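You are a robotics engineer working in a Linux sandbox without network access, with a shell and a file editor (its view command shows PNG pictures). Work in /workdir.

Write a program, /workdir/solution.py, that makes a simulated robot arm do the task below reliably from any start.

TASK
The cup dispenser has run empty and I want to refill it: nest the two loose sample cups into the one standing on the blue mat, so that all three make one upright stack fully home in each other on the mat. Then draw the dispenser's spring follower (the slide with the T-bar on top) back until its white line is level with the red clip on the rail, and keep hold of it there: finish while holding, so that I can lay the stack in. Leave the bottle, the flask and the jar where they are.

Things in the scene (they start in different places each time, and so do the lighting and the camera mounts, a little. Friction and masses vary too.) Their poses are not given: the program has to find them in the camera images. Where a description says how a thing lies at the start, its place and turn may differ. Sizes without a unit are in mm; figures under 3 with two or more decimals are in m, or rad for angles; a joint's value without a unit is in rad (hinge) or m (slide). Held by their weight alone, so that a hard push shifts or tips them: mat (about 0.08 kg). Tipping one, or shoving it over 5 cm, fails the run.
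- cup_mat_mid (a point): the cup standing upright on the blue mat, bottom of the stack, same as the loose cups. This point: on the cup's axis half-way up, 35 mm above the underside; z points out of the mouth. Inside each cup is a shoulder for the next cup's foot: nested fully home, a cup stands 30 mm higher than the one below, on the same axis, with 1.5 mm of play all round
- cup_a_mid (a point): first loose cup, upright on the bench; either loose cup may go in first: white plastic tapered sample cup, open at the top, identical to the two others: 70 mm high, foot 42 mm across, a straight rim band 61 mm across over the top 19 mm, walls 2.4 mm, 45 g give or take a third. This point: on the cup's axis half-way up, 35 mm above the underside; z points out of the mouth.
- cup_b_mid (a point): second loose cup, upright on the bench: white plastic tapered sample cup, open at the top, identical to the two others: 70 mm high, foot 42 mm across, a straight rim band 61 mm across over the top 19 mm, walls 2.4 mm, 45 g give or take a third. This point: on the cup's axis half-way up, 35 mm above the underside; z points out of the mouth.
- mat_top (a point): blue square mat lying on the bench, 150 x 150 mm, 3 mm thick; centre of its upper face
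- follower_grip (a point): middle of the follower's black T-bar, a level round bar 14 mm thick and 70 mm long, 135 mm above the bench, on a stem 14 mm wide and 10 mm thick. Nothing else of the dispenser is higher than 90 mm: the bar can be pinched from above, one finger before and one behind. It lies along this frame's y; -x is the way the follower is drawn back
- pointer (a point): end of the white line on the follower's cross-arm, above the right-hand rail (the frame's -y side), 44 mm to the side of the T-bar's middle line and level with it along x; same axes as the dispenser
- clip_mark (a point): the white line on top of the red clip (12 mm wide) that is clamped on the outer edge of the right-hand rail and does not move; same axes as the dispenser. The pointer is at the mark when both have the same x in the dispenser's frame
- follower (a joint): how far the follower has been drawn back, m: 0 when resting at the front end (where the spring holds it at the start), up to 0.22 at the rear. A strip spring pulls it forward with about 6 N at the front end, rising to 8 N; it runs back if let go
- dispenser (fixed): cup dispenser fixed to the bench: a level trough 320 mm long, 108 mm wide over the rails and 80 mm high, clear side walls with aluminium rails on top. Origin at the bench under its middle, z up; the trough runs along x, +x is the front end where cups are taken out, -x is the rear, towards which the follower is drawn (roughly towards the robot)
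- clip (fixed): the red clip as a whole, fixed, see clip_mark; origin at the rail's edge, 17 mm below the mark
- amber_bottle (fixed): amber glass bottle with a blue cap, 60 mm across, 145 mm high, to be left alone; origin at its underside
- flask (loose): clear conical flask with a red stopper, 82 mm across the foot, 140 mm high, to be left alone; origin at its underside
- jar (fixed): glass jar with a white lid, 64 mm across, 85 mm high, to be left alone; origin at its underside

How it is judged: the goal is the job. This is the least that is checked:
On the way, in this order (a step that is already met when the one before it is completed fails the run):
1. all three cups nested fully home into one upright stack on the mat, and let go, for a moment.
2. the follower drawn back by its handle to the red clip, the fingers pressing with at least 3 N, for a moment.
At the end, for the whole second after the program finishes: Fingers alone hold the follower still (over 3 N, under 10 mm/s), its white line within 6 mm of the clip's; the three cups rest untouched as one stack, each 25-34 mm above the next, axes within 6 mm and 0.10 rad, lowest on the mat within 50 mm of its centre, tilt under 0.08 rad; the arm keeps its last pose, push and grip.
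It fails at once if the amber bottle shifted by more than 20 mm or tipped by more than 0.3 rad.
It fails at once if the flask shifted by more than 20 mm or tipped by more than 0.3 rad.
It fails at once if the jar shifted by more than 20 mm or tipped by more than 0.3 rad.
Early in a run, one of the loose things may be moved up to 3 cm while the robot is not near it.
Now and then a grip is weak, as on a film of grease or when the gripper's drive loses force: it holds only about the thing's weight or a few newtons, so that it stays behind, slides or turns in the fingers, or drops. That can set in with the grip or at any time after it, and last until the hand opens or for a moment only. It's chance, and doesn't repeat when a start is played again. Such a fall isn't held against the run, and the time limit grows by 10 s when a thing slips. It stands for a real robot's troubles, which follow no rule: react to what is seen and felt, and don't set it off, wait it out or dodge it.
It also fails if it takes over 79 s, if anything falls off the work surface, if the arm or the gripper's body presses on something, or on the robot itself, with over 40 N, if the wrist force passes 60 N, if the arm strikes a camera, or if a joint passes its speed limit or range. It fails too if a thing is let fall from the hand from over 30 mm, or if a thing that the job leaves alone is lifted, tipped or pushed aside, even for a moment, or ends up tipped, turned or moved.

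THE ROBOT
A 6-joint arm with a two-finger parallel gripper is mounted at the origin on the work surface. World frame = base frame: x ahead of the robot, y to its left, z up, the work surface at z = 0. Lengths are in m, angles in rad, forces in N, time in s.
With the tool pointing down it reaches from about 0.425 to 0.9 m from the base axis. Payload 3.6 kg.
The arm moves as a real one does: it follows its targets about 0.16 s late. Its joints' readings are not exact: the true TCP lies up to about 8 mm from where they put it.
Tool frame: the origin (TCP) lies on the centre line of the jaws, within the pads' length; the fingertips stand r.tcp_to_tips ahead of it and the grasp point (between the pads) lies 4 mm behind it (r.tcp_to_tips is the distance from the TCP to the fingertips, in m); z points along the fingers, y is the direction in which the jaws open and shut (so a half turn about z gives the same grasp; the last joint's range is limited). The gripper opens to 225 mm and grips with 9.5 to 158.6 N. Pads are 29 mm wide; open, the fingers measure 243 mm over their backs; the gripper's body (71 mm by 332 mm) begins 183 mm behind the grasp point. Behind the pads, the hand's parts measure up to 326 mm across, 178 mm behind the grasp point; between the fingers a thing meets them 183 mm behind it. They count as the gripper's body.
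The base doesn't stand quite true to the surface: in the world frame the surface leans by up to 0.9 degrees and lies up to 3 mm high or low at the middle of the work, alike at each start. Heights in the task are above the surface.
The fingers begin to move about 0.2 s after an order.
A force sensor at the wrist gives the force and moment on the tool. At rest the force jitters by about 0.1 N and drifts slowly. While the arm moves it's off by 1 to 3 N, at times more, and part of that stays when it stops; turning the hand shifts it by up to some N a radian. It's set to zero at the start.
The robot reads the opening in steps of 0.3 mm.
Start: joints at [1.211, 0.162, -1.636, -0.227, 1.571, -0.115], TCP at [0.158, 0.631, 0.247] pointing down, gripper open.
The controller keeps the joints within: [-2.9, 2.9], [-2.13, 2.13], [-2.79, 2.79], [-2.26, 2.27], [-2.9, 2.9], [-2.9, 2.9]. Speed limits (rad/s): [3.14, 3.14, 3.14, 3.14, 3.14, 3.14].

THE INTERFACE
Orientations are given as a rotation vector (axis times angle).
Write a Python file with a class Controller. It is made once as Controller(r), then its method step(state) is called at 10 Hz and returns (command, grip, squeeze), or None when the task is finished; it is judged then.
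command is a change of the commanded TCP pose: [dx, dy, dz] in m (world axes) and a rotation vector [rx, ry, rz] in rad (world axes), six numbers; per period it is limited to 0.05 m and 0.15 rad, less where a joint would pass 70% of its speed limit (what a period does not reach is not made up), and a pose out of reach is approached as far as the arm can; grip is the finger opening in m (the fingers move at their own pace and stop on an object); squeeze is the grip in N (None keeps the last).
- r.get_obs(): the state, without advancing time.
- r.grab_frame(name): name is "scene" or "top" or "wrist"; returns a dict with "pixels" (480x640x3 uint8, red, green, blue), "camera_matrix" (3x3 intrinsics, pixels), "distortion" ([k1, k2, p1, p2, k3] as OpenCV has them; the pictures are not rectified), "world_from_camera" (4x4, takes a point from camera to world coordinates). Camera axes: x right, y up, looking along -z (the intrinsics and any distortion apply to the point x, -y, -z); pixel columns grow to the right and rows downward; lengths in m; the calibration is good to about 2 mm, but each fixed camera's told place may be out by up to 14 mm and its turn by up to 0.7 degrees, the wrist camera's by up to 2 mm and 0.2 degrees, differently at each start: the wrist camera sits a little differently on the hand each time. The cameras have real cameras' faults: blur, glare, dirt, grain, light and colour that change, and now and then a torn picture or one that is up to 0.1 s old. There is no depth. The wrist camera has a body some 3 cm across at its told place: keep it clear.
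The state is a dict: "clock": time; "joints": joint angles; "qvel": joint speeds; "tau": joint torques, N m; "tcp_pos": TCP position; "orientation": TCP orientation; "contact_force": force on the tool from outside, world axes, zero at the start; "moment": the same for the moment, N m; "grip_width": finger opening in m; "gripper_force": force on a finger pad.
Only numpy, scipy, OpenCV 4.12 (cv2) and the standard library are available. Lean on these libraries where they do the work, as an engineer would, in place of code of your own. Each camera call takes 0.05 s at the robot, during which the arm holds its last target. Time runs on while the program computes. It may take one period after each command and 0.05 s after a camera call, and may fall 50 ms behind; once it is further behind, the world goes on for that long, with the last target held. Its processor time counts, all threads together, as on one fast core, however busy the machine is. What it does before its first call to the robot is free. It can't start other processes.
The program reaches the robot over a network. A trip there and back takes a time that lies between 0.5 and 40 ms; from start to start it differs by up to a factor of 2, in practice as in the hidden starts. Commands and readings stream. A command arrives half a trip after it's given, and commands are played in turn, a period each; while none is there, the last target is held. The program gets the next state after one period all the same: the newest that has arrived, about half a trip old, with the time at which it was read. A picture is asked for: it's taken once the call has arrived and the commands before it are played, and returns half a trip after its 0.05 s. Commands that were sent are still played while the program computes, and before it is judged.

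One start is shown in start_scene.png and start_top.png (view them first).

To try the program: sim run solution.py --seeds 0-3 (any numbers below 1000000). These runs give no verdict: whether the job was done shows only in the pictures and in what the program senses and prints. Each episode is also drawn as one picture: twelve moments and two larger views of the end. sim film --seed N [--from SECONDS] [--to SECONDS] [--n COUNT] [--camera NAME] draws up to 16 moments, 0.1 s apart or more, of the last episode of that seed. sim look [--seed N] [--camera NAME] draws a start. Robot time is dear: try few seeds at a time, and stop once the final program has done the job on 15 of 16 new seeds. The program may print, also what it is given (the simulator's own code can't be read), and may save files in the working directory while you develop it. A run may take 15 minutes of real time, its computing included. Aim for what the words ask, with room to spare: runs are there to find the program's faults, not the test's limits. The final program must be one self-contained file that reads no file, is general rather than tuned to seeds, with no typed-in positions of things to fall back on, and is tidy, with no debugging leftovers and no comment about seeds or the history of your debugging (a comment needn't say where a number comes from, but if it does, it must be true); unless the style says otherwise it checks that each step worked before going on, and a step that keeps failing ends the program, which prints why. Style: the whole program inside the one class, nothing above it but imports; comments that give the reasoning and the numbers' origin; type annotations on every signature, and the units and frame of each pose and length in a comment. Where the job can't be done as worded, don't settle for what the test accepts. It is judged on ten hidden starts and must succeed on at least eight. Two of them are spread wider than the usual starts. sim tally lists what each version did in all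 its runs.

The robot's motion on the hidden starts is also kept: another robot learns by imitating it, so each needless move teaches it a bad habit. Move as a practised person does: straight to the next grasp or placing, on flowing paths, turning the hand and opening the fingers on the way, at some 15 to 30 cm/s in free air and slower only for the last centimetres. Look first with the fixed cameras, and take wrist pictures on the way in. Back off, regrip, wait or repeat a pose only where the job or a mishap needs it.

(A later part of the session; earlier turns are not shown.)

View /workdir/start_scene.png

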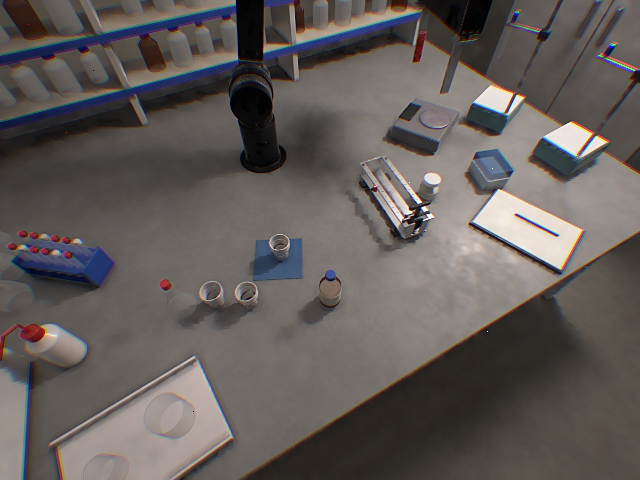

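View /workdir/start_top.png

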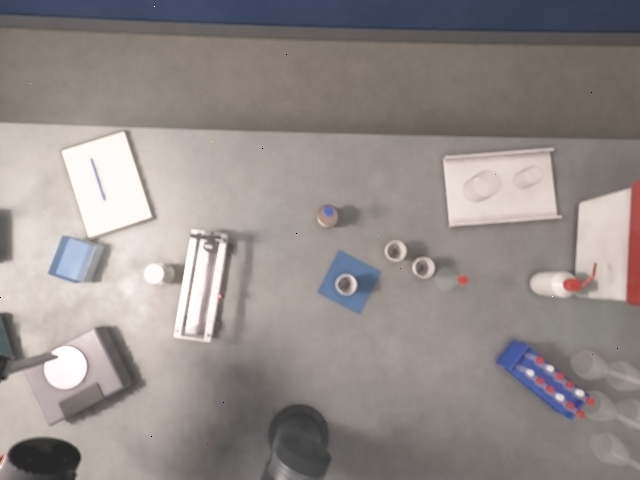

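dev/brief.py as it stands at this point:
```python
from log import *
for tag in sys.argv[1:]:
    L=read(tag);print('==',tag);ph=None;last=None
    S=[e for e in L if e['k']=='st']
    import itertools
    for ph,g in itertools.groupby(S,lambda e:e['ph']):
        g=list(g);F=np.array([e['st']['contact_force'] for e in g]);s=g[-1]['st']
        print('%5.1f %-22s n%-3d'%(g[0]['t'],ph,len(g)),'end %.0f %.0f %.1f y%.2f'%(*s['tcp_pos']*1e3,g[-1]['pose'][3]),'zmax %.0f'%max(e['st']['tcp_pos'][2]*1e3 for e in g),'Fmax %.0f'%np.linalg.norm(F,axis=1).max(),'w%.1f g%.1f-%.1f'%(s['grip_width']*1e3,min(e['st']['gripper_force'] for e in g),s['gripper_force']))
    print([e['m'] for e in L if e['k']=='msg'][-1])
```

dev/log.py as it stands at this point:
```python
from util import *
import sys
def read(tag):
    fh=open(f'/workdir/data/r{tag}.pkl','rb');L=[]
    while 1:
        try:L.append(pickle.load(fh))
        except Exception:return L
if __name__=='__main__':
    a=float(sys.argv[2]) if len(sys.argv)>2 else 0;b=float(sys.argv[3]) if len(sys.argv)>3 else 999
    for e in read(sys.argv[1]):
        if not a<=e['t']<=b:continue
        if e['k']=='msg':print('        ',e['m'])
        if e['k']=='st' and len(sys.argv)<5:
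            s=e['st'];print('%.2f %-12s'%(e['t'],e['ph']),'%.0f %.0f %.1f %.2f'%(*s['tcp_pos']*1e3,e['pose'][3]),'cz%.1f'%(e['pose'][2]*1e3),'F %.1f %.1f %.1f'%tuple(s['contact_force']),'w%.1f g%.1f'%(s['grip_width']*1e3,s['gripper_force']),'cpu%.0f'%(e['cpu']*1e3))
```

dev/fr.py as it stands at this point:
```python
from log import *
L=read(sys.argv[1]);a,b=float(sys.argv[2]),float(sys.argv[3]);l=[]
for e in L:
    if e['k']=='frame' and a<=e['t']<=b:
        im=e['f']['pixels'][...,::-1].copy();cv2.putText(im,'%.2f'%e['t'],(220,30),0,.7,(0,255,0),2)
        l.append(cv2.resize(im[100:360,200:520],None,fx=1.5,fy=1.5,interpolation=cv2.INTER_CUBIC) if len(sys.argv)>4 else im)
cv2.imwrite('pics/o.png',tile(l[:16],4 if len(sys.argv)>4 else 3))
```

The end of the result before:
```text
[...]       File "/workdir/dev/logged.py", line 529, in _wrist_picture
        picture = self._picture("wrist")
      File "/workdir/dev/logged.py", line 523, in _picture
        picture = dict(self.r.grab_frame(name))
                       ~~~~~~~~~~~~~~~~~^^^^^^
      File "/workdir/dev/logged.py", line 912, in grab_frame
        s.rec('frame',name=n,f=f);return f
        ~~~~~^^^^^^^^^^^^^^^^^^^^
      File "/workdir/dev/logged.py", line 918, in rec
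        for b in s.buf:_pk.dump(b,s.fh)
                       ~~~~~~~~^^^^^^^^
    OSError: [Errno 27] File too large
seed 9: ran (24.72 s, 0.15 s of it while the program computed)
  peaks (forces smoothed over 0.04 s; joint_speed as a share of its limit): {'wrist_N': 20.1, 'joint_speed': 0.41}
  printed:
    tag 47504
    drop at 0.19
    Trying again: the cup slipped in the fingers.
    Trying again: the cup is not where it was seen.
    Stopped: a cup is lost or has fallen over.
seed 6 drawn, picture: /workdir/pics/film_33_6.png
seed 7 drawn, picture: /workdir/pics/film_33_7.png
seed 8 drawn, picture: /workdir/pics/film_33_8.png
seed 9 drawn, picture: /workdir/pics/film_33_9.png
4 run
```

```bash
cd /workdir; for t in 49331 49145 47504; do python3 dev/brief.py $t; done; python3 dev/log.py 49145 21.5 27 | cut -c1-190; python3 dev/log.py 49331 7 13 m; python3 dev/fr.py 49331 7 14 z; cp pics/o.png pics/a.png;  python3 dev/log.py 47504 6 30 m | head -40; python3 dev/fr.py 47504 5.8 13;  cp pics/o.png pics/b.png; python3 dev/fr.py 49145 26 26.4 z
```

View /workdir/pics/a.png

View /workdir/pics/b.png

View /workdir/pics/o.png

```text
== 49331
  0.0 pick/travel            n36  end 527 -194 113.7 y0.08 zmax 246 Fmax 3 w86.1 g0.0-0.0
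  4.1 pick/lower             n5   end 547 -236 98.2 y0.08 zmax 111 Fmax 4 w86.1 g0.0-0.0
  4.7 pick/close             n7   end 544 -234 57.3 y0.08 zmax 88 Fmax 1 w65.8 g0.0-0.0
  5.4 nest/travel            n11  end 558 -114 153.4 y0.08 zmax 153 Fmax 8 w62.3 g0.0-0.0
  6.7 recover_cup/move       n3   end 563 -85 157.8 y0.08 zmax 158 Fmax 3 w23.5 g0.0-0.0
  7.0 recover_cup/settle     n6   end 564 -83 206.6 y0.08 zmax 207 Fmax 3 w34.0 g0.0-0.0
  7.6 pick/travel            n9   end 560 -134 142.0 y0.91 zmax 207 Fmax 3 w86.1 g0.0-0.0
  8.8 pick/lower             n5   end 554 -157 92.7 y0.92 zmax 133 Fmax 2 w86.1 g0.0-0.0
  9.4 pick/close             n7   end 553 -157 51.3 y0.92 zmax 82 Fmax 1 w65.8 g0.0-0.0
 10.1 nest/travel            n12  end 560 -104 155.6 y0.92 zmax 156 Fmax 7 w59.8 g10.8-11.0
 11.5 nest/lower             n20  end 565 -70 84.4 y0.92 zmax 158 Fmax 4 w59.8 g10.9-11.0
 13.6 nest/open              n4   end 565 -70 84.4 y0.92 zmax 84 Fmax 1 w67.2 g0.0-0.0
 14.0 nest                   n8   end 565 -70 109.1 y0.92 zmax 109 Fmax 2 w86.1 g0.0-0.0
 15.3 recover_cup/open       n1   end 565 -70 109.2 y0.92 zmax 109 Fmax 0 w86.1 g0.0-0.0
 15.4 recover_cup/move       n3   end 565 -69 111.2 y0.92 zmax 111 Fmax 2 w86.1 g0.0-0.0
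 15.7 recover_cup/settle     n6   end 565 -70 158.9 y0.92 zmax 159 Fmax 2 w86.1 g0.0-0.0
 16.3 pick/travel            n11  end 604 -257 121.9 y0.43 zmax 160 Fmax 3 w86.1 g0.0-0.0
 17.6 pick/lower             n5   end 619 -317 98.8 y0.43 zmax 116 Fmax 2 w86.1 g0.0-0.0
 18.1 pick/close             n7   end 617 -317 58.0 y0.43 zmax 91 Fmax 3 w65.8 g0.0-0.0
 18.8 nest/travel            n14  end 579 -111 187.7 y0.43 zmax 188 Fmax 4 w61.8 g11.0-11.0
 20.5 nest/lower             n12  end 567 -60 120.7 y0.43 zmax 187 Fmax 3 w61.8 g11.0-11.0
 21.8 nest/open              n3   end 569 -60 118.9 y0.43 zmax 119 Fmax 21 w61.8 g11.0-11.0
 22.1 take_bar/travel        n22  end 538 177 180.2 y-1.64 zmax 180 Fmax 2 w46.0 g0.0-0.0
 24.5 take_bar/lower         n5   end 535 206 167.9 y-1.64 zmax 180 Fmax 3 w46.0 g0.0-0.0
 25.1 take_bar/close         n7   end 533 206 124.2 y-1.64 zmax 157 Fmax 1 w26.0 g0.0-0.0
 25.8 draw                   n19  end 396 215 122.5 y-1.64 zmax 124 Fmax 22 w13.7 g13.8-17.0
 27.8                        n1   end 396 215 122.5 y-1.64 zmax 122 Fmax 15 w13.7 g17.0-17.0
disp True namespace(clip=array([0.39021878, 0.15578356]), yaw=-0.07001916044950485, sightings=3, reach=np.float64(0.1405), gap=np.float64(0.0015))
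== 49145
  0.0 pick/travel            n41  end 602 -300 111.7 y1.42 zmax 246 Fmax 4 w86.1 g0.0-0.0
  4.5 pick/lower             n5   end 600 -306 99.2 y1.42 zmax 110 Fmax 3 w86.1 g0.0-0.0
  5.1 pick/close             n7   end 598 -304 58.5 y1.42 zmax 89 Fmax 1 w65.8 g0.0-0.0
  5.8 nest/travel            n11  end 470 -258 153.2 y1.42 zmax 153 Fmax 5 w66.1 g0.0-0.0
  7.2 recover_cup/move       n3   end 427 -243 155.8 y1.42 zmax 156 Fmax 3 w24.6 g0.0-0.0
  7.5 recover_cup/settle     n6   end 422 -242 200.9 y1.42 zmax 201 Fmax 4 w34.0 g0.0-0.0
  8.1 pick/travel            n31  end 489 -264 132.2 y-2.55 zmax 203 Fmax 2 w86.1 g0.0-0.0
 11.9 pick/lower             n5   end 504 -269 106.1 y-2.68 zmax 129 Fmax 3 w86.1 g0.0-0.0
 12.4 pick/close             n7   end 503 -264 60.6 y-2.68 zmax 95 Fmax 2 w65.8 g0.0-0.0
 13.1 nest/travel            n11  end 465 -252 155.2 y-2.68 zmax 155 Fmax 10 w61.2 g11.0-11.0
 14.5 nest/lower             n12  end 409 -235 89.6 y-2.68 zmax 156 Fmax 2 w61.2 g11.0-11.0
 15.8 nest/open              n4   end 407 -234 85.6 y-2.68 zmax 89 Fmax 25 w68.4 g0.0-0.0
 16.1 pick/travel            n13  end 543 -360 123.9 y-2.55 zmax 138 Fmax 4 w86.1 g0.0-0.0
 17.7 pick/lower             n5   end 578 -394 95.9 y-2.55 zmax 120 Fmax 3 w86.1 g0.0-0.0
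 18.3 pick/close             n7   end 580 -396 56.9 y-2.55 zmax 89 Fmax 4 w65.8 g0.0-0.0
 19.0 nest/travel            n13  end 449 -276 184.9 y-2.55 zmax 185 Fmax 5 w59.5 g8.8-8.8
 20.6 nest/lower             n15  end 409 -234 115.4 y-2.55 zmax 185 Fmax 3 w59.5 g8.8-8.8
 22.2 nest/open              n4   end 409 -234 112.7 y-2.55 zmax 114 Fmax 17 w66.6 g0.0-0.0
 22.6 take_bar/travel        n28  end 635 290 175.5 y-1.39 zmax 180 Fmax 4 w46.0 g0.0-0.0
 25.8 take_bar/lower         n5   end 640 301 162.9 y-1.39 zmax 173 Fmax 4 w46.0 g0.0-0.0
 26.3 take_bar/close         n7   end 637 300 118.7 y-1.39 zmax 151 Fmax 2 w26.0 g0.0-0.0
 27.0 draw                   n47  end 494 274 117.0 y-1.39 zmax 119 Fmax 25 w13.4 g15.7-17.0
disp True namespace(clip=array([0.50747451, 0.21360966]), yaw=0.18269879984855653, sightings=4, reach=np.float64(0.14700000000000002), gap=np.float64(-0.002))
== 47504
  0.0 pick/travel            n39  end 606 -252 115.4 y1.47 zmax 246 Fmax 4 w86.1 g0.0-0.0
  4.4 pick/lower             n5   end 622 -287 100.6 y1.47 zmax 112 Fmax 4 w86.1 g0.0-0.0
  4.9 pick/close             n7   end 619 -286 58.8 y1.47 zmax 90 Fmax 1 w66.9 g0.0-0.0
  5.6 nest/travel            n11  end 505 -250 158.1 y1.47 zmax 158 Fmax 5 w62.9 g0.0-0.0
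  7.0 recover_cup/move       n3   end 477 -239 157.5 y1.47 zmax 157 Fmax 2 w24.6 g0.0-0.0
  7.3 recover_cup/settle     n6   end 473 -238 202.7 y1.47 zmax 203 Fmax 5 w32.9 g0.0-0.0
  7.9 recover_cup            n2   end 474 -238 204.6 y1.47 zmax 205 Fmax 0 w68.9 g0.0-0.0
  8.2 recover_cup/settle     n9   end 488 -293 210.5 y1.47 zmax 211 Fmax 2 w86.1 g0.0-0.0
  9.1 pick/travel            n13  end 517 -375 112.7 y0.79 zmax 211 Fmax 3 w86.1 g0.0-0.0
 10.8 pick/lower             n5   end 524 -387 98.3 y0.61 zmax 111 Fmax 2 w86.1 g0.0-0.0
 11.3 pick/close             n7   end 523 -386 56.5 y0.61 zmax 88 Fmax 2 w66.9 g0.0-0.0
 12.0 nest/travel            n14  end 479 -276 156.5 y0.61 zmax 158 Fmax 11 w61.2 g11.0-11.0
 13.8 nest/lower             n14  end 463 -234 88.5 y0.61 zmax 156 Fmax 2 w61.2 g11.0-11.0
 15.2 nest/open              n4   end 462 -234 85.0 y0.61 zmax 88 Fmax 20 w67.5 g0.0-0.0
 15.6 pick/travel            n22  end 523 -385 107.5 y0.61 zmax 137 Fmax 4 w86.1 g0.0-0.0
 18.8 recover_cup/open       n1   end 523 -385 107.5 y0.61 zmax 108 Fmax 1 w86.1 g0.0-0.0
 18.9 recover_cup/move       n3   end 524 -386 108.8 y0.61 zmax 109 Fmax 1 w86.1 g0.0-0.0
 19.2 recover_cup/settle     n6   end 523 -386 155.9 y0.61 zmax 156 Fmax 3 w86.1 g0.0-0.0
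 19.8 recover_cup            n2   end 523 -385 157.1 y0.61 zmax 157 Fmax 1 w86.1 g0.0-0.0
 20.1 recover_cup/settle     n10  end 483 -413 209.7 y0.61 zmax 210 Fmax 2 w86.1 g0.0-0.0
 21.1 recover_cup            n2   end 482 -414 210.3 y0.61 zmax 210 Fmax 1 w86.1 g0.0-0.0
 21.5 recover_cup/settle     n16  end 482 -414 320.2 y0.61 zmax 320 Fmax 1 w86.1 g0.0-0.0
 23.1 recover_cup            n2   end 482 -414 320.5 y0.61 zmax 321 Fmax 1 w86.1 g0.0-0.0
 23.4                        n1   end 482 -414 320.5 y0.61 zmax 321 Fmax 0 w86.1 g0.0-0.0
rim [ 522.7 -385.4   67.2] -> None
21.57 nest/lower   408 -234 129.2 -2.55 cz119.6 F 0.9 0.7 -0.6 w59.5 g8.8 cpu0
21.67 nest/lower   409 -234 125.0 -2.55 cz117.6 F 1.0 1.2 -0.3 w59.5 g8.8 cpu0
21.77 nest/lower   409 -234 122.0 -2.55 cz115.6 F 1.1 1.0 -0.4 w59.5 g8.8 cpu0
21.87 nest/lower   409 -234 119.6 -2.55 cz113.6 F 0.7 0.7 -0.0 w59.5 g8.8 cpu1
21.97 nest/lower   409 -234 117.5 -2.55 cz111.9 F 1.2 0.4 1.1 w59.5 g8.8 cpu0
22.07 nest/lower   409 -234 115.4 -2.55 cz110.9 F 1.4 0.6 0.7 w59.5 g8.8 cpu1
22.17 nest/open    409 -234 113.8 -2.55 cz114.8 F -2.2 3.4 16.1 w59.2 g11.1 cpu1
22.27 nest/open    410 -235 113.7 -2.55 cz114.8 F -1.3 2.5 13.5 w59.2 g11.0 cpu0
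22.37 nest/open    410 -235 113.7 -2.55 cz114.8 F -1.5 2.7 13.3 w59.2 g11.0 cpu0
22.47 nest/open    409 -234 112.7 -2.55 cz114.8 F 1.5 0.9 -0.3 w66.6 g0.0 cpu1
         rim [ 408.2 -234.3  125.9] -> [ 409.1 -235.3  129.9]
22.57 take_bar/travel 407 -233 111.7 -2.55 cz117.8 F 1.5 1.2 -0.4 w79.5 g0.0 cpu9
22.73 take_bar/travel 407 -232 111.6 -2.55 cz126.8 F 0.2 1.3 -1.2 w85.8 g0.0 cpu0
22.82 take_bar/travel 407 -232 114.5 -2.54 cz140.2 F 0.9 0.6 -1.4 w86.1 g0.0 cpu0
22.93 take_bar/travel 408 -233 121.8 -2.52 cz152.3 F 1.0 0.9 -1.0 w86.1 g0.0 cpu0
23.02 take_bar/travel 409 -231 133.0 -2.47 cz158.7 F 0.8 -0.4 -1.0 w86.1 g0.0 cpu0
23.12 take_bar/travel 412 -225 145.0 -2.40 cz160.9 F -0.4 -1.7 2.0 w86.1 g0.0 cpu0
23.23 take_bar/travel 419 -212 154.0 -2.33 cz162.0 F -0.6 -1.9 1.7 w86.1 g0.0 cpu0
23.32 take_bar/travel 429 -192 158.8 -2.26 cz163.0 F -0.4 -1.5 0.3 w86.1 g0.0 cpu1
23.43 take_bar/travel 440 -168 161.4 -2.19 cz164.0 F 0.7 1.0 -0.1 w86.1 g0.0 cpu0
23.52 take_bar/travel 453 -143 165.1 -2.12 cz165.0 F 1.1 0.7 0.6 w86.1 g0.0 cpu0
23.62 take_bar/travel 466 -117 166.9 -2.05 cz166.0 F 0.6 1.2 0.2 w86.1 g0.0 cpu0
23.73 take_bar/travel 478 -91 168.0 -1.99 cz167.0 F 0.9 1.3 0.3 w86.1 g0.0 cpu0
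23.82 take_bar/travel 491 -64 169.0 -1.92 cz168.1 F 2.2 0.3 -0.2 w86.1 g0.0 cpu0
23.93 take_bar/travel 503 -38 170.0 -1.86 cz169.1 F 0.7 0.9 -0.6 w86.1 g0.0 cpu2
24.02 take_bar/travel 515 -12 171.1 -1.80 cz170.1 F -0.0 0.3 0.3 w86.1 g0.0 cpu1
24.12 take_bar/travel 528 14 172.4 -1.74 cz171.1 F 0.6 0.4 0.6 w86.1 g0.0 cpu0
24.23 take_bar/travel 541 40 173.8 -1.68 cz172.1 F 0.8 1.3 0.1 w86.1 g0.0 cpu0
24.32 take_bar/travel 553 66 174.9 -1.63 cz173.0 F -0.3 1.1 0.7 w86.1 g0.0 cpu0
24.43 take_bar/travel 566 92 176.0 -1.57 cz173.9 F 0.5 1.9 -0.1 w86.1 g0.0 cpu0
         disp False namespace(clip=array([0.53 , 0.198]), yaw=0.17469879984855652, sightings=0, reach=np.float64(0.14))
24.52 take_bar/travel 578 119 177.1 -1.52 cz174.5 F 1.0 1.2 1.2 w78.6 g0.0 cpu7
24.69 take_bar/travel 595 154 178.2 -1.48 cz174.9 F -0.4 -0.8 0.4 w56.9 g0.0 cpu0
24.79 take_bar/travel 604 173 178.6 -1.44 cz175.0 F -1.2 -0.8 -0.2 w47.5 g0.0 cpu0
         disp False namespace(clip=array([0.5056226 , 0.21568808]), yaw=0.17869879984855652, sightings=0, reach=np.float64(0.14))
24.89 take_bar/travel 616 197 179.2 -1.42 cz175.0 F 1.2 1.4 0.9 w46.3 g0.0 cpu16
25.05 take_bar/travel 630 228 179.4 -1.40 cz175.0 F 1.6 1.3 0.4 w46.0 g0.0 cpu0
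25.15 take_bar/travel 636 243 179.6 -1.40 cz175.0 F 2.1 1.2 -0.1 w46.0 g0.0 cpu0
         disp True namespace(clip=array([0.50517593, 0.21453417]), yaw=0.17469879984855652, sightings=1, reach=np.float64(0.14650000000000002))
25.25 take_bar/travel 639 260 179.2 -1.39 cz174.3 F 2.6 2.6 0.6 w46.0 g0.0 cpu15
         disp True namespace(clip=array([0.50487828, 0.21404802]), yaw=0.17869879984855652, sightings=2, reach=np.float64(0.14700000000000002))
25.42 take_bar/travel 638 279 177.2 -1.39 cz172.9 F 1.0 1.1 0.1 w46.0 g0.0 cpu23
         disp True namespace(clip=array([0.50489292, 0.2140578 ]), yaw=0.18269879984855653, sightings=3, reach=np.float64(0.14700000000000002))
25.58 take_bar/travel 635 290 175.5 -1.39 cz171.6 F 0.3 1.5 0.3 w46.0 g0.0 cpu15
         disp True namespace(clip=array([0.50491815, 0.21387824]), yaw=0.18269879984855653, sightings=4, reach=np.float64(0.14700000000000002))
25.75 take_bar/lower 634 296 173.4 -1.39 cz169.0 F 0.1 1.5 0.4 w46.0 g0.0 cpu17
25.92 take_bar/lower 635 298 171.4 -1.39 cz163.5 F 0.7 1.6 1.0 w46.0 g0.0 cpu0
26.02 take_bar/lower 635 299 169.8 -1.39 cz154.4 F 0.1 1.1 -0.1 w46.0 g0.0 cpu0
26.12 take_bar/lower 639 300 169.5 -1.39 cz143.4 F 1.5 2.0 3.3 w46.0 g0.0 cpu0
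26.22 take_bar/lower 640 301 162.9 -1.39 cz132.7 F 0.8 2.0 1.5 w46.0 g0.0 cpu0
26.32 take_bar/close 639 300 151.4 -1.39 cz124.2 F 0.4 1.5 0.2 w46.0 g0.0 cpu0
26.42 take_bar/close 638 300 139.8 -1.39 cz119.4 F 0.9 1.6 -0.3 w46.0 g0.0 cpu0
26.52 take_bar/close 637 300 129.8 -1.39 cz117.9 F 0.8 1.7 -0.6 w46.0 g0.0 cpu0
26.62 take_bar/close 637 300 123.0 -1.39 cz117.9 F 0.7 1.6 -1.1 w46.0 g0.0 cpu0
26.72 take_bar/close 637 300 119.7 -1.39 cz117.9 F 0.6 1.7 -0.3 w46.0 g0.0 cpu0
26.82 take_bar/close 637 300 118.8 -1.39 cz117.9 F 0.3 1.4 0.6 w38.6 g0.0 cpu0
26.92 take_bar/close 637 300 118.7 -1.39 cz117.9 F 0.1 1.5 0.9 w26.0 g0.0 cpu0
         rim [565.  -73.3 103.3] -> None
         rim [565.  -73.3 124.3] -> None
         rim [ 560.4 -101.9   70.3] -> [ 551.2 -158.3   57.3]
         rim [565.  -73.3  73.3] -> [564.2 -70.7  72.6]
         rim [ 551.2 -158.3   70.3] -> [ 551.7 -157.3   62.6]
         rim [564.3 -71.8  71.7] -> [564.2 -71.   71.9]
         rim [ 617.  -316.5   71. ] -> [ 616.1 -316.3   70.2]
         rim [ 552.3 -156.7   65.4] -> [ 552.6 -156.9   66. ]
         rim [564.2 -71.4  71.6] -> [564.8 -71.5  72.1]
         rim [ 552.6 -156.7   66.4] -> [ 552.1 -158.5   59.3]
         rim [564.5 -71.4  72. ] -> [565.5 -71.5  73. ]
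         rim [ 552.5 -157.3   63.9] -> [ 553.4 -158.6   60.3]
         rim [-0.3 -0.5 12.2] -> [-0.8 -1.7  9.9]
         rim [565.  -71.5  72.6] -> [566.1 -72.1  73.5]
         rim [-0.3 -0.5 12.2] -> [-0.1 -1.9 12.1]
         rim [565.6 -71.8  73. ] -> [565.8 -71.6  73.9]
         rim [-0.3 -0.6 12.2] -> [-0.7 -1.4 10.1]
         rim [565.7 -71.7  73.4] -> [565.6 -71.2  74.4]
         rim [-0.3 -0.6 12.2] -> [-0.2 -1.5 12.2]
         rim [565.6 -71.4  73.7] -> [565.5 -70.5  75.7]
         rim [-0.3 -0.9 12.2] -> None
         rim [565.5 -71.   74.2] -> [565.  -70.8  74.2]
         rim [-0.2 -0.3 12.2] -> [-0.7 -0.8 12.9]
         rim [ 467.6 -237.2   71.5] -> [ 467.6 -237.4   71.7]
         rim [-0.2 -0.6 12.2] -> [-0.8 -0.9 12.4]
         rim [ 467.6 -237.2   71.7] -> [ 467.5 -236.5   72.2]
         rim [-0.2 -0.7 12.2] -> None
         rim [ 467.6 -236.9   71.9] -> [ 467.7 -235.9   71.6]
         rim [ 467.6 -236.4  101.9] -> [ 463.  -233.8   73.1]
         rim [ 467.6 -236.4  122.9] -> None
         rim [ 493.1 -245.7   68.9] -> None
         rim [ 467.6 -236.4  101.9] -> [ 463.  -233.7   73.4]
         rim [ 467.6 -236.4  122.9] -> None
         rim [ 493.1 -245.7   68.9] -> None
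         rim [ 467.6 -236.4  101.9] -> [ 463.3 -234.1   72.9]
         rim [ 467.6 -236.4  122.9] -> None
         rim [ 493.1 -245.7   68.9] -> [ 522.3 -383.7   69.5]
         rim [ 467.6 -236.4   71.9] -> [ 463.3 -234.1   73. ]
         rim [ 522.3 -383.7   68.9] -> [ 522.3 -384.    69.2]
         rim [ 465.3 -235.4   70.8] -> [ 463.4 -235.    72.1]
         rim [ 538. -404.   70.] -> [ 522.5 -384.5   68.5]
         rim [ 522.4 -384.1   69.1] -> [ 522.5 -384.6   68.4]
         rim [ 464.3 -235.2   71.2] -> [ 463.8 -235.1   72.8]
         rim [ 522.4 -384.4   69.1] -> [ 522.6 -385.1   69. ]
         rim [ 522.5 -384.4   68.7] -> [ 522.5 -385.1   69.1]
         rim [ 464.  -235.1   72. ] -> [ 464.3 -235.4   74.2]
         rim [ 522.5 -384.8   69.1] -> [ 522.7 -385.7   68.9]
         rim [ 522.5 -384.8   68.8] -> [ 522.7 -385.7   68.8]
         rim [ 464.1 -235.2   72.9] -> [ 464.  -235.9   74. ]
         rim [ 522.6 -385.3   69.1] -> [ 522.5 -386.1   68.7]
         rim [ 522.6 -385.3   68.7] -> [ 522.5 -386.1   68.7]
         rim [-0.3 -0.7 12.2] -> [-1.4 -1.2 11.7]
         rim [ 464.  -235.5   73.3] -> [ 463.1 -236.6   72.6]
         rim [ 522.6 -385.7   69. ] -> None
         rim [-0.3 -0.7 12.2] -> [-1.6 -1.4 11.1]
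         rim [ 463.6 -236.    72.9] -> [ 463.2 -236.4   72.7]
         rim [ 522.6 -385.7   69. ] -> None
         rim [-0.3 -0.7 12.2] -> [-1.6 -1.4 11. ]
         rim [ 463.4 -236.2   72.9] -> [ 463.1 -235.6   72.2]
         rim [ 522.6 -385.7   69. ] -> None
         rim [-0.3 -0.7 12.2] -> [-1.6 -1.2 10.6]
         rim [ 463.3 -236.    72.6] -> [ 462.6 -234.4   71.2]
Traceback (most recent call last):
  File "/workdir/dev/fr.py", line 7, in <module>
    cv2.imwrite('pics/o.png',tile(l[:16],4 if len(sys.argv)>4 else 3))
                             ~~~~^^^^^^^^^^^^^^^^^^^^^^^^^^^^^^^^^^^^
  File "/workdir/dev/util.py", line 16, in tile
    return np.vstack([np.hstack(l[k:k+n]) for k in range(0,len(l),n)])
           ~~~~~~~~~^^^^^^^^^^^^^^^^^^^^^^^^^^^^^^^^^^^^^^^^^^^^^^^^^^
ValueError: need at least one array to concatenate
```

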